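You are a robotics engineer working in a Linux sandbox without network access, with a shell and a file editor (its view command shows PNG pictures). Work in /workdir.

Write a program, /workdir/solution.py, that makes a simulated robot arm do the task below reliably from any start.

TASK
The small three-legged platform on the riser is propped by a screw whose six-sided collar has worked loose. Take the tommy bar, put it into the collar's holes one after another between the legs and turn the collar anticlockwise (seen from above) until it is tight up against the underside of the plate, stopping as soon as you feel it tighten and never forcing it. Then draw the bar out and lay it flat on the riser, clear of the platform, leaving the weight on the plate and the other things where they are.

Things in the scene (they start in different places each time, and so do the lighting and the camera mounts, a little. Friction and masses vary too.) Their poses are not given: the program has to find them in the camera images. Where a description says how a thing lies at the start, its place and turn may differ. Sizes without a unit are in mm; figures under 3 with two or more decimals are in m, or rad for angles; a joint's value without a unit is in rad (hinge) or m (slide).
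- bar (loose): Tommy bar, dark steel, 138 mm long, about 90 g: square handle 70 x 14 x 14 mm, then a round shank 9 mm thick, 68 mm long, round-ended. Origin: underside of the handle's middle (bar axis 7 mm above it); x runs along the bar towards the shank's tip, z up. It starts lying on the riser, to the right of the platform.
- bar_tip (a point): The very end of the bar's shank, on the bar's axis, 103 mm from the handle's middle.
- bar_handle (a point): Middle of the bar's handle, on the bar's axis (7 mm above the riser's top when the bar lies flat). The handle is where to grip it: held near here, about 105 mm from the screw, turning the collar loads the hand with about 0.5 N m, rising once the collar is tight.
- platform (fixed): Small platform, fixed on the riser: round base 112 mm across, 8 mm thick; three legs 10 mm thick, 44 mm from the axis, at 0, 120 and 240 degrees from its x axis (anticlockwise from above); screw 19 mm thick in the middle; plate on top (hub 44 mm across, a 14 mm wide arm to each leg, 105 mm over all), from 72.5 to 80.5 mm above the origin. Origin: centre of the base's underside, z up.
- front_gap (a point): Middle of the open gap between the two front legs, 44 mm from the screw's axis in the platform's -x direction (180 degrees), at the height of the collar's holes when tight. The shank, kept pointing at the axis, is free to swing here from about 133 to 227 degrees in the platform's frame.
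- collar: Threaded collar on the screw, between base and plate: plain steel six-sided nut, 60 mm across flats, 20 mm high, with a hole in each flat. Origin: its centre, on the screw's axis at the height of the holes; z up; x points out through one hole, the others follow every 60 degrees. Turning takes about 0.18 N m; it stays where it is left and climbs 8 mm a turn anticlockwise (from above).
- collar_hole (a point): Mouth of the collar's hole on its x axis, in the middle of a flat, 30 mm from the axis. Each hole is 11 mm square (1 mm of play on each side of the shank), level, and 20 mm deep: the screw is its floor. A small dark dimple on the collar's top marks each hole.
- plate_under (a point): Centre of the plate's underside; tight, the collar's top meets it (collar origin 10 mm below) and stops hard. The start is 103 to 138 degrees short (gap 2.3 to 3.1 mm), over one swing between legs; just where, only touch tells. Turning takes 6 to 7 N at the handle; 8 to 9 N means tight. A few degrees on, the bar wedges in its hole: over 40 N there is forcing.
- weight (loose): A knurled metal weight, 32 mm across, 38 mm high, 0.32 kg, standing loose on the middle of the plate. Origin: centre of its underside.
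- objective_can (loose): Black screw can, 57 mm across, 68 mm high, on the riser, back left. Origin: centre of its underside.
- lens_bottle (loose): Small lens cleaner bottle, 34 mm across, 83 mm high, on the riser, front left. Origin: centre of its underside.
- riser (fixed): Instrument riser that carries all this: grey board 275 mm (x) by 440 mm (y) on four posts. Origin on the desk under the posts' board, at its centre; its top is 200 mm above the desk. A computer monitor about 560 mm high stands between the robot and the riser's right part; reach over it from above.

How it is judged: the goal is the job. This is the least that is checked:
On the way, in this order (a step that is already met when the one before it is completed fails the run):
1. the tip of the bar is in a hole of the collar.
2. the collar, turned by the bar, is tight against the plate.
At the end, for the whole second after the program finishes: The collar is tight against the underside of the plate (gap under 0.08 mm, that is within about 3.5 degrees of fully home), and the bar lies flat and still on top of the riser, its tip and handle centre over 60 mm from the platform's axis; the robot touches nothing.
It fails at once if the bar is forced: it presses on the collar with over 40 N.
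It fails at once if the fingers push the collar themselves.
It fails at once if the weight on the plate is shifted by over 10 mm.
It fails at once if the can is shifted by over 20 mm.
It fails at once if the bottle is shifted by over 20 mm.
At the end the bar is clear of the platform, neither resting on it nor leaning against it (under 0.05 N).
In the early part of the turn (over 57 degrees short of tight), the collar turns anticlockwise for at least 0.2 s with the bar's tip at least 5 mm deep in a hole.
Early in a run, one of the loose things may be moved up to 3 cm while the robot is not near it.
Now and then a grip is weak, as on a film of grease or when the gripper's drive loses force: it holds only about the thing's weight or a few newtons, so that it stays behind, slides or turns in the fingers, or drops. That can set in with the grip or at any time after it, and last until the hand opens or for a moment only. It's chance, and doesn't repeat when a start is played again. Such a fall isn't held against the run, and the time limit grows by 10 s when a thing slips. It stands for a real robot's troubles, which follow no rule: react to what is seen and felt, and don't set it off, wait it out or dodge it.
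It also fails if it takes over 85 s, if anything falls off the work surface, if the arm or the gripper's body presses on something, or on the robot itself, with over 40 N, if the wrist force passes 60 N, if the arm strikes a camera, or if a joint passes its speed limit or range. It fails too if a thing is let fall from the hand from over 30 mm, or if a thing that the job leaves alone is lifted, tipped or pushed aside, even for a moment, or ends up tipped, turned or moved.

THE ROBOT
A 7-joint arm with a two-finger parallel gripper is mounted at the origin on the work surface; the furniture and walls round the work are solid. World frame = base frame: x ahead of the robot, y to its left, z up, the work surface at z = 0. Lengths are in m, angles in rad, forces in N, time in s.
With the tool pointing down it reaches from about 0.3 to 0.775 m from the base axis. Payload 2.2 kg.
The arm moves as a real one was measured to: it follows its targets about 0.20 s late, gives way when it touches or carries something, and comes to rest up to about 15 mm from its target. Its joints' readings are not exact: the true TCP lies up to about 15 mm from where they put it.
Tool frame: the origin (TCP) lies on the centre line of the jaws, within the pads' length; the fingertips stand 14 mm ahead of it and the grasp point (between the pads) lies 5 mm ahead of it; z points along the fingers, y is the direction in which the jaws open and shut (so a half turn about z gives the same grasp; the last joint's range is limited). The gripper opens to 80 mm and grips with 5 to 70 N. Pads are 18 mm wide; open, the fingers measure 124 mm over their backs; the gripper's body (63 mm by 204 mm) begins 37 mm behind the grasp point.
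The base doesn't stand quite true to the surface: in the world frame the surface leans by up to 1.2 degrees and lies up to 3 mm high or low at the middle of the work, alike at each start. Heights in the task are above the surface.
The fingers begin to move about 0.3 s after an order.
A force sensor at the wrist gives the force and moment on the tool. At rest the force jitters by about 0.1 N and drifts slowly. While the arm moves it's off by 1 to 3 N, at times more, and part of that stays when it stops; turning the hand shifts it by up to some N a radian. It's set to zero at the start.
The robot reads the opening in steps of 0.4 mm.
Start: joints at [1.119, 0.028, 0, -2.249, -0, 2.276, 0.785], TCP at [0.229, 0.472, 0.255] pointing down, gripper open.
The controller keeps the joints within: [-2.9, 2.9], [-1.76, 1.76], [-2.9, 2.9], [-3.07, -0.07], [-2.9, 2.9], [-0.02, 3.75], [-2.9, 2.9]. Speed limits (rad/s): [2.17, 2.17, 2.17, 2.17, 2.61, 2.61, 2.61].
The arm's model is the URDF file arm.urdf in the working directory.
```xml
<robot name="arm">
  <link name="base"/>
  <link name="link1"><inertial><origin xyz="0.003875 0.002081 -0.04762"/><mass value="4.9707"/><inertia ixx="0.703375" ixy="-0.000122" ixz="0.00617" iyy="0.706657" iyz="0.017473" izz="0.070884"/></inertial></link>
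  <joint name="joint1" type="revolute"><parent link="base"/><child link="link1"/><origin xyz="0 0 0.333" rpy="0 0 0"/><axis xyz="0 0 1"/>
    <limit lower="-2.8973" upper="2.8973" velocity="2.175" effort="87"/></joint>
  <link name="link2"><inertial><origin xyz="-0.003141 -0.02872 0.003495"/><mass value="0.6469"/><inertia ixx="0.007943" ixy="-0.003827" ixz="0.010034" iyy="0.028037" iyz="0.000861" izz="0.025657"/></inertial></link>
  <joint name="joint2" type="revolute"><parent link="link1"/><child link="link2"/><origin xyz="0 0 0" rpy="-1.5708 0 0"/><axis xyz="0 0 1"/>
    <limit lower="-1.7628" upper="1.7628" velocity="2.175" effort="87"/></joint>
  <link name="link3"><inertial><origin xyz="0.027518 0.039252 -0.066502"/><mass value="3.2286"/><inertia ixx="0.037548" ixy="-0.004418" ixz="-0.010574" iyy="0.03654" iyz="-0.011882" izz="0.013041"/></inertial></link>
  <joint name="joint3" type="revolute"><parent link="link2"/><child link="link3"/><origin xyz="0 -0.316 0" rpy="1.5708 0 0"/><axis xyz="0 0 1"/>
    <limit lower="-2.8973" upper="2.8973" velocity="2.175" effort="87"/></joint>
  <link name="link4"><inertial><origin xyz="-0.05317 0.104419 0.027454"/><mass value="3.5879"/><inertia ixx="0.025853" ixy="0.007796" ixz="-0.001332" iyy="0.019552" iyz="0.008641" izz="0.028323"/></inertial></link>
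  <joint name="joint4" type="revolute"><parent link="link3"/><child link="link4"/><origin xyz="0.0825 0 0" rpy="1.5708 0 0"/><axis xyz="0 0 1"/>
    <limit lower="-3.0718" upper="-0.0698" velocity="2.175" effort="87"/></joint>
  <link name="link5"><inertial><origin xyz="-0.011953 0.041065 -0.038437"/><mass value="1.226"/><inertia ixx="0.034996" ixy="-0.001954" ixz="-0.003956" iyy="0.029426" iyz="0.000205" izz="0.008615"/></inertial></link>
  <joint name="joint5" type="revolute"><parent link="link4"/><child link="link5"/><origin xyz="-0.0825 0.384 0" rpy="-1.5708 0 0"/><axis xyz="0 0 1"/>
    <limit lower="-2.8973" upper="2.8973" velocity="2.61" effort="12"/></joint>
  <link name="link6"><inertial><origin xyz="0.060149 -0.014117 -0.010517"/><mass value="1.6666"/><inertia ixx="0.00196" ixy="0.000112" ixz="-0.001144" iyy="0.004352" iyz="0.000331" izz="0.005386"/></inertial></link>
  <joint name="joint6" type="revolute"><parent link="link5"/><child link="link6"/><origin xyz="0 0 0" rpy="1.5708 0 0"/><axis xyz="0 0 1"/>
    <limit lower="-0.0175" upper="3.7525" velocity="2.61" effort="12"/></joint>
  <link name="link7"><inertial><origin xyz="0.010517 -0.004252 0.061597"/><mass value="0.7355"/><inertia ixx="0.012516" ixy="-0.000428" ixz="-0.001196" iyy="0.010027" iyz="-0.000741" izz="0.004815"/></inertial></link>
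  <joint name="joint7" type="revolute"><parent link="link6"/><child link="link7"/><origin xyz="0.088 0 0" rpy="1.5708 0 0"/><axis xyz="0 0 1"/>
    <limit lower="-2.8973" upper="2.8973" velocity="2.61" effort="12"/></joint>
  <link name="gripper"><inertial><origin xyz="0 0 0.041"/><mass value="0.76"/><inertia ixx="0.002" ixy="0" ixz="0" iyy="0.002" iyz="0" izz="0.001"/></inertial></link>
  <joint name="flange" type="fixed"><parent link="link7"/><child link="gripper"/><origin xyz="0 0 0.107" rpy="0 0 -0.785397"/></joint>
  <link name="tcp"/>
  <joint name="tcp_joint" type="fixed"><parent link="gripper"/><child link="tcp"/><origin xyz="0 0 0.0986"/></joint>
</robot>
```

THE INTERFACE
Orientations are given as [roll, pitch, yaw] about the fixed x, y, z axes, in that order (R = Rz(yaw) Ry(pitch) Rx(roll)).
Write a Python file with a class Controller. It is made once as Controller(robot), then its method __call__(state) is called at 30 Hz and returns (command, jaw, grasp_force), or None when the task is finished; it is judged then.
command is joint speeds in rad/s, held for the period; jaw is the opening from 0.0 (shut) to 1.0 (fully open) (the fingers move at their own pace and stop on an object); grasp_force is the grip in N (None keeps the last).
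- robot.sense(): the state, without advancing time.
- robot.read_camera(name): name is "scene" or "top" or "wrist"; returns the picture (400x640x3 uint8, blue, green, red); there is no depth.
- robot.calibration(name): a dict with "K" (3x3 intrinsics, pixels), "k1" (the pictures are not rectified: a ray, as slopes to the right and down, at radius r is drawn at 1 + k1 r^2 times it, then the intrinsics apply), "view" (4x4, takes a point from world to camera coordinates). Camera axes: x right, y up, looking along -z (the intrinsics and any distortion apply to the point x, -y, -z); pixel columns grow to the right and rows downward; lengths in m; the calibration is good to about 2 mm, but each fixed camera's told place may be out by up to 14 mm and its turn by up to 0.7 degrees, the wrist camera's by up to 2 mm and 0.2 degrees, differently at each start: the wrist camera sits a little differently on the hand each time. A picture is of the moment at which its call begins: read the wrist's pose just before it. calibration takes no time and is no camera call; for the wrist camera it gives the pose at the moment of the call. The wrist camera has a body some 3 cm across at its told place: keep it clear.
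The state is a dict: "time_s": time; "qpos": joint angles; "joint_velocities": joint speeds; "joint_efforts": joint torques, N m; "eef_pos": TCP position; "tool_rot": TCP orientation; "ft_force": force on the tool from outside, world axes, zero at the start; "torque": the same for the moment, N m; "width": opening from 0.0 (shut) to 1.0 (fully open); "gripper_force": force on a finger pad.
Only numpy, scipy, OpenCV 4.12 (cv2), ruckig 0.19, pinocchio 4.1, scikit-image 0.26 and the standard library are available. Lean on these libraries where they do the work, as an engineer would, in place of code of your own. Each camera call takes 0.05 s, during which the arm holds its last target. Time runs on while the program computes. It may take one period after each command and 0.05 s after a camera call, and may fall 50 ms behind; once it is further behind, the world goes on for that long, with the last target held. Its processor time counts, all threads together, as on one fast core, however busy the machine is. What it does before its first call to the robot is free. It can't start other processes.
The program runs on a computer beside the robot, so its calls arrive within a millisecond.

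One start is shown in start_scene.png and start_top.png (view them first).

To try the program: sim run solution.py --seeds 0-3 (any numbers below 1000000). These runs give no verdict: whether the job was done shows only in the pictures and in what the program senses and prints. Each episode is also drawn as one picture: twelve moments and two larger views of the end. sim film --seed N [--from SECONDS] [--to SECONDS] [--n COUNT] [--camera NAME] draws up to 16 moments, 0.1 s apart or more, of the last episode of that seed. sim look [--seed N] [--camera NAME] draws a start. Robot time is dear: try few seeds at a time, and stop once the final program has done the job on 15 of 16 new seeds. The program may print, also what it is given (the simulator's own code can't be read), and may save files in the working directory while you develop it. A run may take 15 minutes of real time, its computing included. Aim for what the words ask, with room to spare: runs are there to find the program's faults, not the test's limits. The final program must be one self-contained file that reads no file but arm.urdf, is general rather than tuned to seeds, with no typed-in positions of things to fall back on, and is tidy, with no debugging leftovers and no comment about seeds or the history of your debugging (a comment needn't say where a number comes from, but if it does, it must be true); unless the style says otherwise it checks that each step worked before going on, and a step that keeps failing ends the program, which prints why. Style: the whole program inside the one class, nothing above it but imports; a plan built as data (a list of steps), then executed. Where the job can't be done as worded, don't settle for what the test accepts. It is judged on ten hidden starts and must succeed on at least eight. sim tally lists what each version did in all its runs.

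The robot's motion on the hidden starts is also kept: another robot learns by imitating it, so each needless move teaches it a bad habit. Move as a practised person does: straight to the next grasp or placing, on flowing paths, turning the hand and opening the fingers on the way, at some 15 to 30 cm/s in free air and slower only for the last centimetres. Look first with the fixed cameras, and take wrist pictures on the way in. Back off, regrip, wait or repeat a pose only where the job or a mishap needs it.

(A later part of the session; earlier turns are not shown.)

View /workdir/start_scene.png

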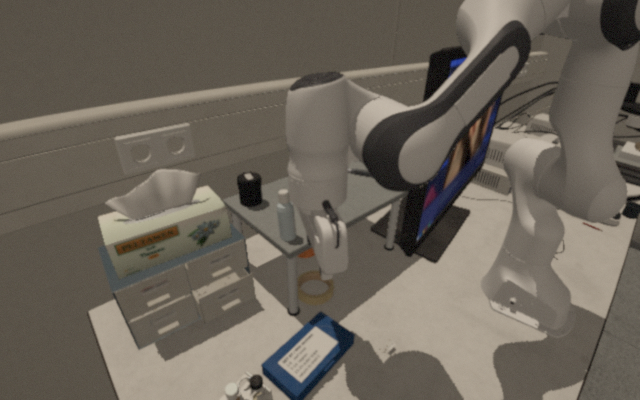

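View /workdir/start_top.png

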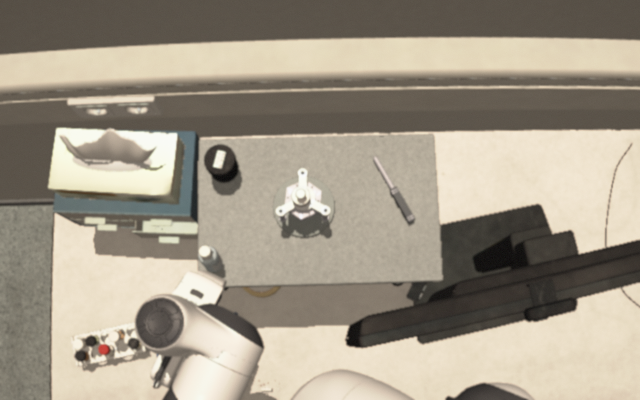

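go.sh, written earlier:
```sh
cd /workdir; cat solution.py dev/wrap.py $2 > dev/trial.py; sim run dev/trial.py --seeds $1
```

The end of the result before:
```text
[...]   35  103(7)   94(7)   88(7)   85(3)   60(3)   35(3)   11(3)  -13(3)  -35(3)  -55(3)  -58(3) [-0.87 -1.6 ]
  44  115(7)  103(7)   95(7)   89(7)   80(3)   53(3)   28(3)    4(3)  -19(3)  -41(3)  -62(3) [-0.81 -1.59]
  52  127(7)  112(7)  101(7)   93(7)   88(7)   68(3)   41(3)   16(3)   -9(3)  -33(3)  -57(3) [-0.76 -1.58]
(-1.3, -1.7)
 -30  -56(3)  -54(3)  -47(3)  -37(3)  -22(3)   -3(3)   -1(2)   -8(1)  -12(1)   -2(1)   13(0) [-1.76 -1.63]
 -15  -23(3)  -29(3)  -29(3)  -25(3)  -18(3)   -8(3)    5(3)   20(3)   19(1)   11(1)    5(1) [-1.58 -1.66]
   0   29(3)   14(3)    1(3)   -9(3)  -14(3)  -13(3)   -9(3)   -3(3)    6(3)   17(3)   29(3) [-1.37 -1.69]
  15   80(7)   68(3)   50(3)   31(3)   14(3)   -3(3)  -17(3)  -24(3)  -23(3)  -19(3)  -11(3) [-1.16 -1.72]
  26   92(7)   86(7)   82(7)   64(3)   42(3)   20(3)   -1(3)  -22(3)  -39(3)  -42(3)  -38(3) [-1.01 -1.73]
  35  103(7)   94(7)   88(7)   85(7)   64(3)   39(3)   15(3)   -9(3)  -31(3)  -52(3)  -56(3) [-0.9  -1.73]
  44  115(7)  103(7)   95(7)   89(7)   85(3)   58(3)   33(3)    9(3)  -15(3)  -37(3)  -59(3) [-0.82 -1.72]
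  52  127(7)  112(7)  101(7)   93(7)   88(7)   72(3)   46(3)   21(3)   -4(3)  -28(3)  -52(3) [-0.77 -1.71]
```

```bash
cd /workdir && cp solution.py dev/v26.py && cat > dev/e64.py <<'EOF'
from dev.ed import Ed
e=Ed()
e.rep('''c["heading"] + c["skew"] * np.interp(c["back"], (self.TIP_IN, self.TIP_OUT), (1, 3))''','''c["heading"] + np.interp(c["back"], (self.TIP_IN, self.TIP_OUT), (max(c["skew"] / 3, 0), c["skew"]))''')
e.rep('''        skew                 the bar's turn to the left in the hole, about its mouth; it grows as the tip comes out
''','''        skew                 the bar's turn to the left about the hole's mouth; less of it remains as the tip goes in
''')
e.rep('''    def _at_hole(self, heading, back, height=None):
        aim = self.axis + [0, 0, self._hole_height() if height is None else height]
        return dict(aim=aim, heading=heading, back=back, lean=self.lean, roll=self.roll, pitch=0.0, skew=self.skew)
''','''    def _at_hole(self, heading, back, height=None):
        """Coordinates that line the bar up with the hole at heading; any skew is towards the middle of the gap."""
        aim = self.axis + [0, 0, self._hole_height() if height is None else height]
        skew = self.skew * np.interp(heading - self.cal[self.YAW], np.radians([-20, 15]), (1, -1))
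        return dict(aim=aim, heading=heading, back=back, lean=self.lean, roll=self.roll, pitch=0.0, skew=skew)
''')
e.rep('''        stages = [(0, back) for back in np.linspace(self.TIP_OUT, self.TIP_IN, 3)]
        poses = [self._pose({**self.goal, **self._at_hole(heading + lead, back)})
                 for lead, back in (*stages, (self.HOLE_LAG - self.skew, self.TIP_IN))]
''','''        stages = [self._at_hole(heading, back) for back in np.linspace(self.TIP_OUT, self.TIP_IN, 3)]
        stages.append(dict(stages[-1], heading=heading + self.HOLE_LAG, skew=0.0))
        poses = [self._pose({**self.goal, **stage}) for stage in stages]
''')
e.rep("        monitor = min(self._monitor_room(poses[0]), self._monitor_room(poses[-1]))\n","        monitor = min(map(self._monitor_room, poses if self.skew else (poses[0], poses[-1])))\n")
e.between("    def _choose_swing(self)","            _, room, *tilt",'''    def _choose_swing(self):
        """The hand's tilt and the range of the hole's headings that keep clear of the monitor, can and bottle.

        Where room is short, the hand is rolled to the right, and at last the bar is skewed as it goes in and out.
        The ranges and shapes are generous, so the last resort accepts a room that is a little below zero.
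        """
        balls, choices = self._balls()[1], []
        # Tilts in degrees: roll, lean, and the heading from which the lean sets in.
        steep = [(0, 0, 0), (0, 26, -25), (0, 44, -25)]
        plain = [*steep, (0, 15, -25), (0, 35, -25), *itertools.product([0], (15, 26, 35, 44), [-10]), (0, 15, 3),
                 (0, 26, 3)]
        rolled = [(-18, 18, -20), (-18, 33, -20), (-18, 44, -20)]
        for skew, tilts, enough in ((0, plain, 0.008), (0, rolled, 0.004), (12, steep + rolled, -0.003)):
            headings = self.cal[self.YAW] + np.linspace(*self.SWING - [np.radians(skew) / 6, self.HOLE_LAG], 11)
            fine = np.linspace(headings[0], headings[-1], 81)
            first, last = np.triu_indices(len(fine), np.searchsorted(fine - fine[0], self.HOLE_STEP + np.radians(0.5)))
            for tilt in np.radians([(skew, *tilt) for tilt in tilts]):
                self.skew, self.roll, self.lean, self.lean_from = tilt
                rooms = np.interp(fine, headings, [self._swing_room(heading, balls) for heading in headings])
                room = np.array([rooms[i:j + 1].min() for i, j in zip(first, last)])
                merit = 2 * np.minimum(room, 0.012) + 0.01 * (fine[last] - fine[first]) - 0.01 * self.lean ** 2
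                best = merit.argmax()
                choices.append((merit[best], room[best], *tilt, fine[first[best]], fine[last[best]]))
''')
e.rep('''        slack = self.hole + max(0.02 - self.skew, 0) - max(ease, 0)
        self._move(0.3, heading=slack, skew=self.skew, aim''','''        skew = self._at_hole(self.hole, self.TIP_IN)["skew"]
        slack = self.hole + 0.02 * (skew <= 0) - max(ease, 0)
        self._move(0.3, heading=slack, skew=skew, aim''')
e.save()
s=open('dev/a63.py').read().replace("r[0]<.005","r[0]<.005 or '[ 12' in r[1]");open('dev/a63.py','w').write(s)
EOF
python -m dev.e64; awk 'length>120' solution.py; python -m dev.a63; for s in 3014 3002 2006; do python -m dev.a73 $s; done
```

```text
dev/looks/209.png the can, the bottle or the monitor leaves no room to swing the bar from hole to hole -0.0036912345785015295 {'can': array([108.,  81.]), 'bottle': array([-84.,  88.])}
dev/looks/229.png the can, the bottle or the monitor leaves no room to swing the bar from hole to hole -0.0176017066669082 {'can': array([ -32., -103.]), 'bottle': array([-147.,   29.])}
dev/looks/268.png the can, the bottle or the monitor leaves no room to swing the bar from hole to hole -0.015138967287564347 {'can': array([-102.,   58.]), 'bottle': array([-137.,  126.])}
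dev/looks/275.png the can, the bottle or the monitor leaves no room to swing the bar from hole to hole -0.031779304130488996 {'can': array([-119.,  -31.]), 'bottle': array([-126.,   52.])}
dev/looks/319.png the can, the bottle or the monitor leaves no room to swing the bar from hole to hole -0.01516448257078826 {'can': array([-93., -76.]), 'bottle': array([-147.,   84.])}
dev/looks/338.png the can, the bottle or the monitor leaves no room to swing the bar from hole to hole -0.02187348681491362 {'can': array([-122.,   46.]), 'bottle': array([-104.,  -55.])}
234 [449. 342.] yaw -1 bar [ -18. -221.] 35 grip 88 open 40 mon 41 hand 66 | lean,first,last [ 12. -18.  18. -20. -22.  39.] room -1.4 (mon 20.1) can [79. 86.] bottle [-118.   72.] laymon 41
232 [486. 325.] yaw -3 bar [ -69. -248.] 30 grip 88 open 40 mon 22 hand 86 | lean,first,last [ 12. -18.  18. -20. -24.  36.] room -0.9 (mon 25.8) can [48. 95.] bottle [-92.  78.] laymon 22
220 [499. 202.] yaw 14 bar [ -74. -136.] 25 grip 88 open 40 mon 14 hand 26 | lean,first,last [ 12.   0.   0.   0. -30.  53.] room -0.3 (mon -0.2) can [ 30. 224.] bottle [-148.  221.] laymon 14
335 [466. 314.] yaw -1 bar [ -11. -247.] 30 grip 88 open 40 mon 11 hand 48 | lean,first,last [ 12. -18.  18. -20. -22.  38.] room 0.5 (mon 8.1) can [75. 87.] bottle [-114.   75.] laymon 11
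_20 [462. 314.] yaw 5 bar [ -13. -213.] 20 grip 88 open 40 mon 27 hand 48 | lean,first,last [  0.   0.  15.   3. -17.  44.] room 4.6 (mon 6.5) can [ 61. 102.] bottle [-112.   90.] laymon 27
329 [488. 201.] yaw 11 bar [ -33. -123.] 20 grip 88 open 47 mon 15 hand 8 | lean,first,last [ 12.   0.  44. -25. -33.  27.] room 5.0 (mon 2.9) can [ 18. 172.] bottle [-151.  209.] laymon 15
264 [440. 313.] yaw -10 bar [   0. -258.] 15 grip 88 open 70 mon 13 hand 57 | lean,first,last [  0. -18.  33. -20. -31.  30.] room 5.0 (mon 13.2) can [ 87. 109.] bottle [-58.  89.] laymon 13
222 [458. 334.] yaw 12 bar [ -13. -209.] 30 grip 88 open 40 mon 41 hand 48 | lean,first,last [ 12. -18.  18. -20.  -9.  51.] room 5.9 (mon 11.4) can [64. 87.] bottle [-122.   59.] laymon 41
342 [489. 320.] yaw -5 bar [ -47. -162.] 30 grip 88 open 40 mon 56 hand 27 | lean,first,last [ 12.   0.   0.   0. -26.  35.] room 6.1 (mon 28.7) can [ 44. 100.] bottle [-149.   88.] laymon 56
345 [492. 319.] yaw -4 bar [ -79. -214.] 30 grip 88 open 40 mon 36 hand 84 | lean,first,last [ 12. -18.  18. -20. -25.  36.] room 7.1 (mon 24.5) can [-64. 101.] bottle [-135.   88.] laymon 36
242 [471. 320.] yaw -4 bar [ -17. -219.] 25 grip 88 open 40 mon 27 hand 45 | lean,first,last [ 12. -18.  18. -20. -25.  35.] room 8.7 (mon 15.2) can [56. 91.] bottle [-90.  90.] laymon 27
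201 [479. 329.] yaw 9 bar [ -59. -216.] 20 grip 88 open 40 mon 37 hand 63 | lean,first,last [  0.   0.   0.   0. -20.  49.] room 12.0 (mon 23.8) can [ 12. 108.] bottle [-153.  102.] laymon 37
267 [492. 220.] yaw -9 bar [ -43. -131.] 25 grip 88 open 43 mon 22 hand 11 | lean,first,last [  0.   0.  26. -25. -51.  18.] room 12.9 (mon 13.6) can [ 12. 190.] bottle [-125.  224.] laymon 22
_19 [451. 350.] yaw -6 bar [  19. -206.] 30 grip 88 open 40 mon 45 hand 33 | lean,first,last [ 12. -18.  18. -20. -30.  33.] room 13.1 (mon 33.1) can [75. 75.] bottle [-111.  104.] laymon 45
294 [488. 319.] yaw -1 bar [ -24. -178.] 20 grip 88 open 40 mon 43 hand 21 | lean,first,last [ 12. -18.  18. -20. -22.  39.] room 13.5 (mon 23.6) can [ 35. 110.] bottle [-146.   87.] laymon 43
Counter({' [  0.   0.  26. ': 80, ' [  0.   0.   0. ': 41, ' [  0.   0.  15. ': 34, ' [  0.   0.  35. ': 12, ' [  0.   0.  44. ': 9, ' [ 12. -18.  18. ': 8, ' [  0. -18.  18. ': 6, ' [ 12.   0.   0. ': 2, ' [  0. -18.  33. ': 1, ' [ 12.   0.  44. ': 1})
[483.3 190.9 200. ] 12.79241838477028 [ -58.1 -144.8    7. ] -4.999999999999995 {'can': array([ 16. , 176.6]), 'bottle': array([-93.8, 217.8])}
[88.   0.  10.8  0.   0. ]
-0.008512744635511344 [  0.    0.    0.    0.  -29.2  52.3]
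-0.008512744635511344 [  0.    0.    0.    0.  -29.2  52.3]
-0.008329425792004592 [ 12.    0.    0.    0.  -31.2  52.3]
the can, the bottle or the monitor leaves no room to swing the bar from hole to hole
[489.8 341.9 200. ] 2.2412873455954365 [ -28.6 -229.6    7. ] 35.000000000000014 {'can': array([-109. ,  -77.6]), 'bottle': array([-160.2,  103.2])}
[88.   0.  10.8  0.   0. ]
-0.013185233214073229 [  0.    0.   44.  -10.  -39.8  21.4]
-0.013185233214073229 [  0.    0.   44.  -10.  -39.8  21.4]
-0.012383746365207345 [ 12.    0.    0.    0.  -41.8  18.8]
the can, the bottle or the monitor leaves no room to swing the bar from hole to hole
[471.  324.9 200. ] 1.0473490040573785 [  -0.6 -230.     7. ] 35.000000000000014 {'can': array([ 11.6, 109.8]), 'bottle': array([-101.9,   85.5])}
[88.   0.  10.8  0.   0. ]
-0.003882258458747293 [  0.    0.    0.    0.  -20.6  40.5]
0.003111976962647636 [  0.  -18.   18.  -20.  -20.6  40.5]
0.011999805748363287 [ 12.  -18.   18.  -20.  -20.   40.5]
```

```bash
cd /workdir && cat > dev/a75.py <<'EOF'
import pickle,time,numpy as np,pinocchio as pin
np.set_printoptions(precision=1,suppress=True,linewidth=220)
src=open('solution.py').read().replace("            if room > enough","            print(room,np.degrees([*tilt,self.first_heading,self.last_heading]))\n            if room > enough");g={};exec(src,g);C=g['Controller']
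log,pics,(wm,ta)=pickle.load(open('dev/runs/037.pkl','rb'));c=C(None);c.top_axis=ta;c.cal=log[-1]['cal'];c.duct=.11;c.monitor=np.array([.2133,.2135])-c.axis[:2],np.array([.141,-.99])
c.loose={'can':np.array([.011,.177]),'bottle':np.array([-.1,.214])};c.goal=dict(log[-1]['course'],hold=c._hold_at(.015));t=time.process_time()
try:c._choose_swing()
except Exception as e: print(e)
print(time.process_time()-t)
for lean in (44,50):
  c.skew,c.roll,c.lean,c.lean_from=np.radians([12,0,lean,-25])
  for h in (10,20,26,31,34):
    S=[c._at_hole(np.radians(h),b) for b in np.linspace(.04,.013,4)];S.append(dict(S[-1],heading=np.radians(h+5),skew=0.))
    print(lean,h,1e3*np.array([c._monitor_room(c._pose({**c.goal,**s})) for s in S]))
EOF
python -m dev.a75
```

```text
-0.007721127411442447 [  0.    0.    0.    0.  -27.6  53.9]
-0.007721127411442447 [  0.    0.    0.    0.  -27.6  53.9]
-0.0075376522951463056 [ 12.    0.    0.    0.  -29.6  53.9]
the can, the bottle or the monitor leaves no room to swing the bar from hole to hole
0.15480161000000003
44 10 [47.  51.4 56.3 61.8 53.3]
44 20 [38.8 39.1 39.3 39.4 23.5]
44 26 [32.9 28.7 24.1 20.4  5. ]
44 31 [24.5 17.  10.4  5.  -9.6]
44 34 [ 14.7   7.4   1.1  -3.9 -18. ]
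50 10 [61.  65.3 70.1 75.3 66.2]
50 20 [52.3 52.1 51.6 51.  33.7]
50 26 [46.  40.9 35.2 30.3 13.5]
50 31 [36.9 28.2 20.4 13.5 -2.7]
50 34 [ 26.4  17.9  10.3   3.7 -12. ]
```

```bash
cd /workdir && wc -l solution.py && diff dev/v26.py solution.py; cat solution.py
```

```bash
cd /workdir && cat dev/a75.py dev/go.sh; sim tally | tail -30
```

```text
1282 solution.py
20c20
<         skew                 the bar's turn to the left in the hole, about its mouth; it grows as the tip comes out
---
>         skew                 the bar's turn to the left about the hole's mouth; less of it remains as the tip goes in
482c482
<         heading = c["heading"] + c["skew"] * np.interp(c["back"], (self.TIP_IN, self.TIP_OUT), (1, 3))
---
>         heading = c["heading"] + np.interp(c["back"], (self.TIP_IN, self.TIP_OUT), (max(c["skew"] / 3, 0), c["skew"]))
657a658
>         """Coordinates that line the bar up with the hole at heading; any skew is towards the middle of the gap."""
659c660,661
<         return dict(aim=aim, heading=heading, back=back, lean=self.lean, roll=self.roll, pitch=0.0, skew=self.skew)
---
>         skew = self.skew * np.interp(heading - self.cal[self.YAW], np.radians([-20, 15]), (1, -1))
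>         return dict(aim=aim, heading=heading, back=back, lean=self.lean, roll=self.roll, pitch=0.0, skew=skew)
668,670c670,672
<         stages = [(0, back) for back in np.linspace(self.TIP_OUT, self.TIP_IN, 3)]
<         poses = [self._pose({**self.goal, **self._at_hole(heading + lead, back)})
<                  for lead, back in (*stages, (self.HOLE_LAG - self.skew, self.TIP_IN))]
---
>         stages = [self._at_hole(heading, back) for back in np.linspace(self.TIP_OUT, self.TIP_IN, 3)]
>         stages.append(dict(stages[-1], heading=heading + self.HOLE_LAG, skew=0.0))
>         poses = [self._pose({**self.goal, **stage}) for stage in stages]
674c676
<         monitor = min(self._monitor_room(poses[0]), self._monitor_room(poses[-1]))
---
>         monitor = min(map(self._monitor_room, poses if self.skew else (poses[0], poses[-1])))
681c683
<         Where the bottle is in the way, the hand is rolled to the right and at last the bar is skewed in the hole.
---
>         Where room is short, the hand is rolled to the right, and at last the bar is skewed as it goes in and out.
684,686d685
<         headings = self.cal[self.YAW] + np.linspace(self.SWING[0], self.SWING[1] - self.HOLE_LAG, 11)
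<         fine = np.linspace(headings[0], headings[-1], 41)
<         first, last = np.triu_indices(len(fine), np.searchsorted(fine - fine[0], self.HOLE_STEP + np.radians(1)))
689c688,690
<         plain = [(0, 0, 0), *itertools.product([0], (15, 26, 35, 44), (-25, -10)), (0, 15, 3), (0, 26, 3)]
---
>         steep = [(0, 0, 0), (0, 26, -25), (0, 44, -25)]
>         plain = [*steep, (0, 15, -25), (0, 35, -25), *itertools.product([0], (15, 26, 35, 44), [-10]), (0, 15, 3),
>                  (0, 26, 3)]
691c692,695
<         for skew, tilts, enough in ((0, plain, 0.008), (0, rolled, 0.004), (4, [plain[0], *rolled], -0.003)):
---
>         for skew, tilts, enough in ((0, plain, 0.008), (0, rolled, 0.004), (12, steep + rolled, -0.003)):
>             headings = self.cal[self.YAW] + np.linspace(*self.SWING - [np.radians(skew) / 6, self.HOLE_LAG], 11)
>             fine = np.linspace(headings[0], headings[-1], 81)
>             first, last = np.triu_indices(len(fine), np.searchsorted(fine - fine[0], self.HOLE_STEP + np.radians(0.5)))
1027,1028c1031,1033
<         slack = self.hole + max(0.02 - self.skew, 0) - max(ease, 0)
<         self._move(0.3, heading=slack, skew=self.skew, aim=np.r_[self.axis[:2], self.goal["aim"][2]])
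---
>         skew = self._at_hole(self.hole, self.TIP_IN)["skew"]
>         slack = self.hole + 0.02 * (skew <= 0) - max(ease, 0)
>         self._move(0.3, heading=slack, skew=skew, aim=np.r_[self.axis[:2], self.goal["aim"][2]])
import itertools
from collections import Counter, deque, namedtuple

import cv2
import numpy as np
import pinocchio as pin
from scipy.linalg import block_diag
from scipy.optimize import approx_fprime, least_squares
from scipy.stats import siegelslopes


class Controller:
    """Tightens the platform's collar with the tommy bar and lays the bar down again.

    The plan is a list of steps; each is a generator that yields one command per period. A step moves the arm by
    adding smooth strokes, which may overlap, to these coordinates:
        aim, heading, back   the bar points along heading at the point aim, with its tip short of it by back
        roll, pitch          the hand's turn to the left about the bar, and the angle by which the tip is raised
        lean                 further roll that sets in as the heading brings the wrist towards the monitor
        skew                 the bar's turn to the left about the hole's mouth; less of it remains as the tip goes in
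        hold                 the tip's place, pitch and yaw in the TCP's frame
        elbow                0 for the start posture, 1 for the elbow swung out round the monitor's left end
        arm                  the joint offsets and the riser's lean that are allowed for
    Places are in the work frame, which is the world frame turned to be level with the riser.
    """

    class Mishap(Exception):
        """A step did not have the result it should."""

    class Slip(Mishap):
        """The grip has weakened, or the bar has moved in the fingers or left them."""

    class Impasse(Mishap):
        """Trying again cannot help."""

    View = namedtuple("View", "grey K k1 from_work")
    Sighting = namedtuple("Sighting", "jacobian wanted")

    # The things (m, rad); heights are above the riser's top.
    RISER_TOP = 0.200
    BASE_RADIUS, LEG_RADIUS, PLATE_TOP = 0.056, 0.044, 0.0805
    MOUTH_RADIUS, DIMPLE_RADIUS, HOLE_HEIGHT = 0.030, 0.0264, 0.0625
    HOLE_DEPTH, HOLE_PLAY = 0.020, 0.001
    RISE_PER_RAD = 0.008 / (2 * np.pi)
    HOLE_STEP = np.radians(60)
    LEAST_TURN, MOST_TURN = np.radians(103), np.radians(138)
    HANDLE_TO_TIP, HANDLE_TO_STRIPES, BAR_HALF = 0.103, 0.028, 0.007
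    BAR_WEIGHT = 0.9
    BOTTLE_CAP = 0.103  # where the cameras see it; to the touch the bottle is 83 mm high
    MONITOR_HALF = 0.019
    DUCT_TOP, DUCT_DEPTH = 0.27, 0.057  # the cable duct that juts out from the wall behind the riser

    # How the job is done.
    GRIP_AHEAD = 0.015
    GRIP_DEPTH = 0.0108
    GRIP_FORCE, LIGHT_GRIP = 70.0, 5.0
    EMPTY = 0.011
    CARRY_HEIGHT = 0.137
    TIP_OUT, TIP_IN = 0.040, 0.013
    SAG = np.radians(11.5)  # of the bar when it hangs in a hole
    SWING = np.radians([-42, 44.5])  # of the bar, about the middle of the gap between the legs
    HOLE_LAG = np.radians(5)  # by which the hole trails the bar that pushes it
    MOST_FAILURES = 5

    # The arm.
    DT, LAG = 1 / 30, 0.133
    JOINT_STIFFNESS = np.array([40.0, 30, 50, 25, 35, 25, 10])
    JOINT_DAMPING = np.array([4.9, 8.2, 5.8, 5.8, 3.5, 2.25, 1.2])
    JOINT_FRICTION = np.array([0.75, 0.85, 0.83, 0.78, 1.15, 0.62, 0.41])
    FLANGE_STIFFNESS, FLANGE_DAMPING = np.repeat([400.0, 15.0], 3), np.repeat([36.0, 2.0], 3)
    HAND_MOMENT = np.array([0.11, 0.03, 1.78])  # its weight times its centre's place from the sensor
    SHOULDER_OUT = np.array([-1.3, -1.55])
    ARM_BALLS = ((5, (0, 0, -0.26), 0.055), (5, (0, 0, -0.225), 0.055), (5, (0, 0.035, -0.18), 0.047),
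                 (6, (0, 0, 0.012), 0.056), (6, (0, 0, -0.02), 0.056), (7, (0, 0, 0.07), 0.047),
                 (7, (0, 0, 0.1), 0.047), (7, (0.053, 0.053, 0.14), 0.035), (7, (-0.053, -0.053, 0.14), 0.035))

    # The calibration: joint offsets, the riser's lean, the wrist camera's misplacement, the platform's place and
    # turn, and the time by which a blurred picture trails the joint readings.
    OFFSETS, LEAN, MOUNT, PLATFORM, YAW, AGE = slice(0, 7), slice(7, 9), slice(9, 15), slice(15, 18), 18, 19
    ARM_ERRORS = np.array([0, 0.002, 0.007, -0.007, 0.029, -0.0125, 0.0085, 0.0126, -0.0136])  # first guess
    SPREAD = np.repeat([0.003, 0.003, 0.0012, 0.002, 0.012, 0.004, 0.04, 0.006], [7, 2, 3, 3, 2, 1, 1, 1])

    def __init__(self, robot):
        cv2.setNumThreads(1)
        self.robot = robot
        self.model = pin.buildModelFromUrdf("arm.urdf")
        self.data = self.model.createData()
        self.tcp, self.flange = self.model.getFrameId("tcp"), self.model.getFrameId("gripper")
        self.posture = np.r_[self.SHOULDER_OUT, 1.2, -2.3, 1.4, 1.3, 0]
        self.strokes, self.touching = [], False
        self.speed, self.sliding, self.trim, self.load = np.zeros(7), np.zeros(7), np.zeros(7), np.zeros(6)
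        self.opening, self.grip_force, self.holding, self.slipping = 0.08, self.GRIP_FORCE, False, False
        self.sightings, self.dimples, self.loose, self.home = [], [], {}, None
        self.skew = self.roll = self.lean = self.lean_from = 0.0
        self.hole, self.misses = None, 0
        self.turned, self.efforts, self.tight = 0.0, [], False
        self.script = self._execute()

    def __call__(self, state):
        self.state = state
        return next(self.script, None)

    # ------------------------------------------------------------------ pictures

    def _picture(self, name, from_work):
        cal = self.robot.calibration(name)
        grey = cv2.cvtColor(self.robot.read_camera(name), cv2.COLOR_BGR2GRAY).astype(np.float32)
        return self.View(grey, cal["K"], cal["k1"], from_work)

    @staticmethod
    def _project(view, points):
        p = points @ view.from_work.rotation.T + view.from_work.translation
        slope = p[..., :2] / p[..., 2:]
        slope = slope * (1 + view.k1 * (slope ** 2).sum(-1, keepdims=True))
        return slope * np.diag(view.K)[:2] + view.K[:2, 2]

    @staticmethod
    def _plan_view(view, centre, half, step, heading=0.0):
        """Log brightness on the level plane through centre; columns run along heading, rows to its left."""
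        n = np.round(np.broadcast_to(half, 2) / step).astype(int)
        axes = pin.rpy.rpyToMatrix(0, 0, heading)[:, :2] * step
        corner = centre - axes @ n
        homography = np.c_[view.from_work.rotation @ axes, view.from_work.act(corner)]
        maps = cv2.initUndistortRectifyMap(view.K, np.array([view.k1, 0, 0, 0]), np.linalg.inv(homography),
                                           np.eye(3), tuple(2 * n + 1), cv2.CV_32FC1)
        seen = cv2.inRange(maps[0], 0, view.grey.shape[1] - 1) & cv2.inRange(maps[1], 0, view.grey.shape[0] - 1)
        image = np.log(cv2.remap(view.grey, *maps, cv2.INTER_LINEAR, borderMode=cv2.BORDER_REPLICATE) + 8)
        return image, seen, lambda col, row: corner + np.stack([col, row], -1) @ axes.T

    @staticmethod
    def _ring(radius):
        n = int(np.ceil(radius))
        ring = np.zeros((2 * n + 1, 2 * n + 1), np.uint8)
        angles = np.linspace(0, 2 * np.pi, 16, endpoint=False)
        ring[np.round(n + radius * np.sin(angles)).astype(int), np.round(n + radius * np.cos(angles)).astype(int)] = 1
        return ring

    def _spots(self, view, centre, half, step, ring, contrast):
        """Spots darker than a whole ring about them: their places and how clear and brightly ringed each is."""
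        image, seen, to_work = self._plan_view(view, centre, half, step)
        smooth = cv2.GaussianBlur(image, (0, 0), 0.13 * ring / step)
        kernel = self._ring(ring / step)
        rim = cv2.erode(smooth, kernel)
        depth = (rim - smooth) * (cv2.erode(seen, kernel, borderValue=0) > 0)
        rows, cols = np.nonzero((depth == cv2.dilate(depth, np.ones(kernel.shape))) & (depth > contrast))
        merit = (depth + rim)[rows, cols]
        order = np.argsort(-merit)[:30]
        n = len(kernel) // 2
        dy, dx = np.mgrid[-n:n + 1, -n:n + 1]
        spots = []
        for row, col in zip(rows[order], cols[order]):
            at = np.array([col, row], float)
            for _ in range(2):
                patch = cv2.getRectSubPix(image, kernel.shape, tuple(at))
                weight = np.clip((rim[row, col] - patch) / depth[row, col] - 0.2, 1e-6, 0.5) * (np.hypot(dx, dy) < n)
                at += np.average(dx, weights=weight), np.average(dy, weights=weight)
            spots.append(to_work(*at))
        return np.reshape(spots, (-1, 3)), merit[order]

    def _find_legs(self, view, centre, half, step):
        """The three dark screw heads on the plate: the platform's axis and the turn of its rear leg."""
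        spots, merit = self._spots(view, centre, half, step, 0.0053, 0.07)
        triples = np.array(list(itertools.combinations(range(len(spots)), 3)), int).reshape(-1, 3)
        sides = np.linalg.norm(spots[triples] - spots[np.roll(triples, 1, axis=1)], axis=2) / np.sqrt(3)
        misfit = (np.ptp(sides, axis=1) + 0.3 * np.abs(sides.mean(axis=1) - self.LEG_RADIUS)) / self.LEG_RADIUS
        if not np.any(misfit < 0.09):
            return None
        legs = spots[triples[np.where(misfit < 0.09, merit[triples].mean(axis=1) - 4 * misfit, 0).argmax()]]
        arms = (legs - legs.mean(axis=0)) @ [1, 1j, 0]
        return legs.mean(axis=0), np.angle((arms ** 3).sum()) / 3

    def _find_bar(self, view, centre, reach):
        """The bar lying level within reach of centre, as a dark strip that a thin line continues.

        Returns the middle of the handle and the heading of the shank, or None.
        """
        step, best = 0.002, (0.3, None)
        n = round(reach / step)
        within = np.hypot(*np.mgrid[-n:n + 1, -n:n + 1]) <= n

        def at(image, along, across=0.0):
            return np.roll(image, (-round(across / step), -round(along / step)), (0, 1))

        for heading in np.radians(np.arange(0, 180, 5)):
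            image, seen, to_work = self._plan_view(view, centre, (reach + 0.09, reach + 0.02), step, heading)
            patch = cv2.blur(image, (11, 5))
            valley = np.minimum(at(patch, 0, 0.014), at(patch, 0, -0.014)) - patch
            parts = np.array([at(valley, along) for along in (-0.024, 0, 0.024)])
            ends = np.minimum(at(patch, 0.046), at(patch, -0.046)) - cv2.blur(image, (33, 5))
            handle = (parts.min(axis=0) + parts.mean(axis=0) + ends) / 3
            slope = cv2.Sobel(cv2.blur(image, (13, 1)), -1, 0, 1, ksize=1)
            line = np.minimum(cv2.blur(np.clip(slope, 0, 0.15), (1, 7)), cv2.blur(np.clip(-slope, 0, 0.15), (1, 7)))
            for way in (1, -1):
                shank = np.minimum(at(line, way * 0.054), at(line, way * 0.086))
                score = ((handle + 8 * shank) * (handle > 0.1) * (seen > 0))[10:-10, 45:-45] * within
                row, col = np.unravel_index(score.argmax(), score.shape)
                if score[row, col] > best[0]:
                    best = score[row, col], (to_work(col + 45, row + 10), self._wrap(heading + np.pi * (way < 0)))
        return best[1]

    def _find_stripes(self, view, tip_from_work, end, along, across):
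        """The middle of the two light stripes round the handle's front (end 1), rear (-1) or either (0).

        The search reaches along and across from where a bar with its tip at that frame would have them on its top
        face. Returns how far they are from there, or None.
        """
        step = 0.00025
        expected = np.array([end * self.HANDLE_TO_STRIPES - self.HANDLE_TO_TIP, 0, self.BAR_HALF])
        image, seen, to_bar = self._plan_view(view._replace(from_work=view.from_work * tip_from_work), expected,
< truncated lines 266-1069 >
...elf.now > began + 0.3), wanted, 0.12 + 3 * (finish - bearing))
            if self.now < began + 0.44:
                pace[-1] += 0.3 * max(bearing - pace[-1], 0)
            leash = bearing + rate * self.LAG + 0.04 - pace[-1]
            pace.append(pace[-1] + np.clip(0.3 * leash, 0, rate * self.DT))
            force += self.DT * (14 if self.now < began + 0.44 else 65 * (pace[0] - bearing))
            lag += 0.3 * (pace[0] - bearing - lag)
            ease = np.clip(ease + 1.2 * self.DT * (wedge - np.clip(wedge, -0.04, 0.04)), -0.05, 0.1)
            height += 0.002 * self.DT * (level[2] - np.clip(level[2], -2, 2))
            aside *= 0.93
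            heading = pace[-1] - lag - ease
            aim = aside + self.MOUTH_RADIUS * (self._ahead(heading) - self._ahead(pace[-1]))
            # The lean follows a calmed heading; if it followed every correction, the arm would shake.
            trail += 0.06 * (lag + ease - trail)
            roll = self.roll + (self._tilt(self.lean, pace[-1] - trail) - self._tilt(self.lean, heading))[0]
            self.goal.update(heading=heading, roll=roll, aim=self.axis + aim + [0, 0, self._hole_height() + height])
            yield from self._tick(push=(force * self._ahead(bearing - np.pi / 2), mouth))

        skew = self._at_hole(self.hole, self.TIP_IN)["skew"]
        slack = self.hole + 0.02 * (skew <= 0) - max(ease, 0)
        self._move(0.3, heading=slack, skew=skew, aim=np.r_[self.axis[:2], self.goal["aim"][2]])
        for share in np.linspace(0.85, 0, 7):
            yield from self._tick(push=(share * force * self._ahead(bearing - np.pi / 2), mouth))
        yield from self._check_hold()
        if stopped and self.turned < self.LEAST_TURN - np.radians(10):
            raise self.Mishap("the collar sticks before it can be tight")
        self.tight = stopped

    def _withdraw(self):
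        """Draws the tip out along the hole."""
        self._move(0.3, heading=self.hole, roll=self.roll)
        end = self._move(0.8, back=self.TIP_OUT)
        yield from self._until(end - 0.2)
        yield from self._check_hold()
        while self._depth() > -0.002:
            if self.now > end + 0.7:
                raise self.Mishap("the bar does not come out of the hole")
            yield from self._tick()
        self.touching, self.hole = False, None

    def _change_hole(self):
        """Swings back, with the tip just clear of the collar, to the next hole."""
        if self.turned > self.MOST_TURN + np.radians(25):
            raise self.Impasse("the collar turns on and on without tightening")
        end = self._move(1.25 + 0.45 * self.lean, **self._at_hole(self._next_hole(), self.TIP_OUT), **self._latest())
        yield from self._until(end - 0.45)
        yield from self._check_hold()
        yield from self._until(end - 0.15)

    def _lay_down(self):
        """Lays the bar about where it lay at first, lets go and rises."""
        latest = self._latest()
        place, opening = self._choose_place(self.home, latest["hold"])
        wait = 0.0
        if np.linalg.norm((self._pose(place).translation - self._pose(self.goal).translation)[:2]) > 0.03:
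            self._move(0.8, aim=self._raised(self.goal["aim"]))
            wait = self._transfer(0.45, **{**place, **latest, "aim": self._raised(place["aim"])}) - 0.6 - self.now
        end = self._move(1.45, wait, **place)
        yield from self._until(end - 0.7)
        self.zero, self.touching = self.load.copy(), True
        while self.now < end - 0.15 or (self._tip().translation[2] > place["aim"][2] + 0.012 and self.now < end + 0.5):
            if self._felt(np.eye(3))[0, 2] > 3:
                self.slipping, self.grip_force = True, self.LIGHT_GRIP
            yield from self._tick()
        self.opening, self.holding, self.touching = opening, False, False
        yield from self._until(self.now + 0.5)
        ahead = self.HANDLE_TO_TIP - place["hold"][0]
        self.bar = place["aim"] - ahead * self._ahead(place["heading"]) - self.axis, place["heading"]
        self.arrival = self._move(0.9, aim=self._raised(place["aim"], 0.09)) + 0.7
        yield from self._until(self.arrival - 0.7)

    def _check_end(self):
        """Makes sure that the collar is tight and that the bar is seen lying where it should."""
        if not self.tight:
            raise self.Impasse("the collar has not come tight")
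        if not self._see_bar((yield from self._look())) or self._bar_room(*self.bar) < 0.004:
            raise self.Mishap("the bar does not lie flat and clear of the platform")
        print(f"Done: the collar is tight after {np.degrees(self.turned):.0f} degrees and the bar is laid down.")

    # ------------------------------------------------------------------ steps after a mishap

    def _back_off(self):
        """Comes out of the hole, or away from the collar's flat to try a little higher, lower or aside."""
        end = self._move(0.7, back=self.TIP_OUT)
        yield from self._until(end)
        self.touching, self.hole = False, None
        heading = self._next_hole()
        up, left = ((0.0035, 0), (-0.0035, 0), (0, 0.0035), (0, -0.0035))[self.misses % 4]
        self.misses += 1
        goal = self._at_hole(heading, self.TIP_OUT, self._hole_height() + up)
        goal["aim"] = goal["aim"] + left * self._ahead(heading + np.pi / 2)
        yield from self._until(self._move(0.5 + abs(heading - self.goal["heading"]), **goal, **self._latest()))

    def _hover(self):
        """Looks at the platform with the hand at rest."""
        for place in ([-0.04, -0.03, 0], [-0.03, 0.01, 0]):
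            yield from self._until(self._move(1.2, aim=self._raised(self.axis + place, self.CARRY_HEIGHT + 0.02)) + 0.2)
            yield from self._watch_platform()
        self._check_seen()

    def _let_go(self):
        """Opens the fingers a little."""
        self.opening, self.holding, ordered = max(self.opening, 0.032), False, self.now
        while self.width < 0.02 and self.now < ordered + 1:
            yield from self._tick()

    def _slid(self):
        """How far the bar is seen to have slid forward in the fingers."""
        shift = self._shift_in_hand((yield from self._watch_platform(np.radians(20))))
        return 0.0 if shift is None else shift[0]

    def _hanging(self, depth, pitch, askew=0.0, rolled=0.0):
        """The coordinates of a bar that rests on the lower edge of the hole's mouth."""
        mouth = self.axis + [0, 0, self._hole_height() - self.HOLE_PLAY] - self.MOUTH_RADIUS * self._ahead(self.hole)
        aim = mouth + self.MOUTH_RADIUS * pin.rpy.rpyToMatrix(0, -pitch, self.hole + askew)[:, 0]
        roll = self.roll + self._tilt(self.lean, self.hole)[0] + rolled
        back = self.MOUTH_RADIUS - depth
        return dict(aim=aim, heading=self.hole + askew, back=back, lean=0.0, roll=roll, pitch=pitch, skew=0.0)

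    def _hang_up(self):
        """Pushes the slipping bar home and lowers its handle, held lightly, until the hole bears it."""
        slid = yield from self._slid()
        home = self.HOLE_DEPTH + 0.003 - slid
        if self._depth() + slid > 0.004:
            self.grip_force = self.LIGHT_GRIP
            yield from self._until(self._move(0.7, **self._hanging(home, 0.0)))
            slid = yield from self._slid()
        if self._depth() + slid < 0.01:
            self.grip_force = self.GRIP_FORCE
            yield from self._until(self._move(0.7, back=self.TIP_OUT + max(slid, 0)) - 0.2)
            self.touching, self.hole = False, None
            raise self.Slip("the bar is loose in the fingers, outside the hole")
        yield from self._until(self._move(0.7, **self._hanging(home, self.SAG)) - 0.2)

    def _fit_hanging(self, view, rolled):
        """The depth, pitch and skew of a bar that hangs in the hole, rolled by this much, or None if none does."""
        stripes = np.array([[end * self.HANDLE_TO_STRIPES - self.HANDLE_TO_TIP, 0, self.BAR_HALF] for end in (1, -1)])

        def frame(x):
            return self._pose({**self.goal, **self._hanging(*x, rolled)}) * self._held(self.goal["hold"])

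        def pixels(x, shifts=0.0):
            return self._project(view._replace(from_work=view.from_work * frame(x)), stripes + shifts).ravel()

        x = np.array([self.HOLE_DEPTH, self.SAG, 0])
        for reach in (0.02, 0.004):
            shifts = [self._find_stripes(view, frame(x), end, reach, 0.6 * reach) for end in (1, -1)]
            if any(shift is None for shift in shifts):
                return None
            seen = pixels(x, np.array(shifts))
            fit = least_squares(lambda x: pixels(x) - seen, x, x_scale=[0.001, 0.02, 0.02], max_nfev=6)
            x = fit.x
        return x if np.abs(fit.fun).max() < 3 and 0.01 < x[0] < 0.025 and -0.1 < x[1] < 0.45 else None

    def _see_hanging(self, view):
        """The depth, pitch, skew and roll of the hanging bar: the middle of the longest run of rolls that fit."""
        fits = [(*x, rolled) for rolled in np.radians(range(-45, 46, 5))
                if (x := self._fit_hanging(view, rolled)) is not None]
        if not fits:
            return None
        runs = np.split(fits, 1 + np.nonzero(np.diff(fits, axis=0)[:, 3] > np.radians(12))[0])
        return np.median(max(runs, key=len), axis=0)

    def _reach_hanging(self):
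        """Looks at the bar that hangs in the hole and sets the open hand astride its handle."""
        self.touching = False
        end = self._move(0.6, **self._hanging(self.HOLE_DEPTH, 0.7 * self.SAG), hold=self._hold_at(0.0))
        yield from self._until(end + 0.1)
        found = self._see_hanging((yield from self._look()))
        if found is None:
            self.hole = None
            raise self.Mishap("the bar does not hang in the hole")
        for share in (1, 0.67, 0.33, 0):
            grasp = dict(self._hanging(*found[:3], share * found[3]), hold=self._hold_at(self.GRIP_AHEAD))
            if self._monitor_room(self._pose(grasp)) > 0.004:
                break
        yield from self._until(self._move(0.7 + abs(found[3]), **grasp) - 0.1)
        self.zero = self.load - [0, 0, self.BAR_WEIGHT, 0, 0, 0]

    def _level_bar(self):
        """Raises the regripped handle until the bar lies level in its hole."""
        self.touching = True
        yield from self._until(self._move(0.9, **self._at_hole(self.hole, self.TIP_IN), **self._latest()))

    def _search(self):
        """Looks for the bar under the hand, and then round its first place."""
        self.opening, self.touching, self.hole = 0.05, False, None
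        middle, heading = self.home or self.bar
        hold = self._hold_at(self.GRIP_AHEAD)
        end = self._move(0.9, aim=self._raised(self.goal["aim"]), pitch=0.0, hold=hold)
        for last in (False, True):
            yield from self._until(end + 0.1)
            view = yield from self._look()
            self.bar = self.state["eef_pos"] - self.axis, self.goal["heading"]
            if self._see_bar(view, 0.11, 80):
                return
            yield from self._tick()
            if not last:
                end = self._transfer(0.0, **self._over(self._raised(self.axis + middle), heading, hold))
        raise self.Impasse("the bar is not to be found on the riser")

    def _approach(self):
        """Moves over the bar at carrying height."""
        grasp, self.opening = self._choose_place(self.bar)
        self.arrival = self._transfer(0.0, **{**grasp, "aim": self._raised(grasp["aim"])}, arm=self.cal[:9]) + 0.4
        yield from self._tick()

    def _draw_clear(self):
        """Draws a bar that lies at the platform out from under the collar and the plate."""
        self._move(0.4, aim=self.goal["aim"] + [0, 0, 0.008])
        reach = np.linalg.norm((self._tip().translation - self.axis)[:2])
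        yield from self._until(self._move(0.7, back=self.goal["back"] + max(self.BASE_RADIUS - reach, 0)) - 0.2)

    # ------------------------------------------------------------------ the plan

    def _plan(self, start, left=()):
        """The steps from the named start to the end of the job; left is what remains of the plan before."""
        swing = [self._insert, self._turn, self._withdraw]
        ending = [self._lay_down, self._check_end]
        rest = [self._change_hole, *swing] * 6 + ending
        job = [self._reach, self._grip, self._carry, *swing, *rest]
        regrip = [self._let_go, self._reach_hanging, self._grip, self._level_bar, *swing[1:], *rest]
        afresh = ending if self.tight else [self._lay_down, *job]
        return deque({
            "beginning": [self._survey, self._set_out, *job],
            "unseen": [self._hover, self._approach, *job],
            "missed": [self._back_off, *swing, *rest],
            "weak at once": [self._let_go, self._grip, *left],
            "slipped in the hole": [self._hang_up, *regrip],
            "left in the hole": regrip,
            "slipped in the hand": afresh,
            "lost": [self._let_go, self._search],
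            "found": [self._check_end] if self.tight else [self._approach, *job],
            "found at the platform": [self._approach, self._reach, self._grip, self._draw_clear, *afresh],
        }[start])

    def _next_start(self, step, mishap):
        """Where to take the job up again after step has failed."""
        slip = isinstance(mishap, self.Slip)
        if step in (self._set_out, self._hover):
            return "unseen"
        if self.hole is not None and not self.holding:
            return "left in the hole"
        if self.hole is not None:
            return "slipped in the hole" if slip else "missed"
        if self.holding:
            return "slipped in the hand"
        return "weak at once" if step == self._grip and slip else "lost"

    def _execute(self):
        """Runs the plan, passing over the swings that prove needless and planning anew after a mishap."""
        plan, failures = self._plan("beginning"), Counter()
        tightening = (self._carry, self._change_hole, self._insert, self._turn)
        while plan:
            step = plan.popleft()
            if (step in tightening and self.tight) or (step == self._withdraw and self.hole is None):
                continue
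            try:
                yield from step()
                if step == self._search:
                    plan = self._plan("found" if self._bar_room(*self.bar) > 0.004 else "found at the platform")
            except self.Mishap as mishap:
                failures[step] += 1
                hopeless = isinstance(mishap, self.Impasse) or failures[step] == self.MOST_FAILURES
                print(f"{step.__name__.strip('_')}: {mishap};", "giving up." if hopeless else "recovering.")
                if hopeless:
                    return
                self._brake()
                self.slipping |= isinstance(mishap, self.Slip)
                plan = self._plan(self._next_start(step, mishap), plan)
```

```text
import pickle,time,numpy as np,pinocchio as pin
np.set_printoptions(precision=1,suppress=True,linewidth=220)
src=open('solution.py').read().replace("            if room > enough","            print(room,np.degrees([*tilt,self.first_heading,self.last_heading]))\n            if room > enough");g={};exec(src,g);C=g['Controller']
log,pics,(wm,ta)=pickle.load(open('dev/runs/037.pkl','rb'));c=C(None);c.top_axis=ta;c.cal=log[-1]['cal'];c.duct=.11;c.monitor=np.array([.2133,.2135])-c.axis[:2],np.array([.141,-.99])
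c.loose={'can':np.array([.011,.177]),'bottle':np.array([-.1,.214])};c.goal=dict(log[-1]['course'],hold=c._hold_at(.015));t=time.process_time()
try:c._choose_swing()
except Exception as e: print(e)
print(time.process_time()-t)
for lean in (44,50):
  c.skew,c.roll,c.lean,c.lean_from=np.radians([12,0,lean,-25])
  for h in (10,20,26,31,34):
    S=[c._at_hole(np.radians(h),b) for b in np.linspace(.04,.013,4)];S.append(dict(S[-1],heading=np.radians(h+5),skew=0.))
    print(lean,h,1e3*np.array([c._monitor_room(c._pose({**c.goal,**s})) for s in S]))
cd /workdir; cat solution.py dev/wrap.py $2 > dev/trial.py; sim run dev/trial.py --seeds $1
versions 1-15: 24 runs
version 16, dev/trial.py: 3 runs, on seeds 50-52; peak wrist force 10 N, highest fall 0 mm, largest shift of a thing to be left alone 0 mm
version 17, dev/trial.py: 4 runs, on seeds 50,53-55; peak wrist force 10 N, highest fall 0 mm, largest shift of a thing to be left alone 80 mm
version 18, dev/trial.py: 2 runs, on seeds 232,234; peak wrist force 10 N, highest fall 0 mm, largest shift of a thing to be left alone 0 mm
version 19, dev/probe_cap.py: 1 runs, on seeds 52; peak wrist force 4 N, highest fall 0 mm, largest shift of a thing to be left alone 0 mm
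version 20, dev/trial.py: 3 runs, on seeds 208,335,342; peak wrist force 11 N, highest fall 0 mm, largest shift of a thing to be left alone 1 mm
version 21, solution.py: 4 runs, on seeds 1000-1003; peak wrist force 11 N, highest fall 1 mm, largest shift of a thing to be left alone 0 mm
version 22, dev/trial.py: 1 runs, on seeds 1001; peak wrist force 13 N, highest fall 0 mm, largest shift of a thing to be left alone 0 mm
version 23, dev/trial.py: 1 runs, on seeds 1001; peak wrist force 11 N, highest fall 0 mm, largest shift of a thing to be left alone 0 mm
version 24, solution.py: 8 runs, on seeds 2000-2007; peak wrist force 10 N, highest fall 0 mm, largest shift of a thing to be left alone 1 mm
version 25, dev/trial.py: 2 runs, on seeds 2001,2006; peak wrist force 15 N, highest fall 0 mm, largest shift of a thing to be left alone 0 mm
version 26, solution.py: 16 runs, on seeds 3000-3015; peak wrist force 11 N, highest fall 0 mm, largest shift of a thing to be left alone 0 mm
version 27, dev/trial.py: 1 runs, on seeds 3014; peak wrist force 2 N, highest fall 0 mm, largest shift of a thing to be left alone 0 mm
The program as it stands hasn't run.
```

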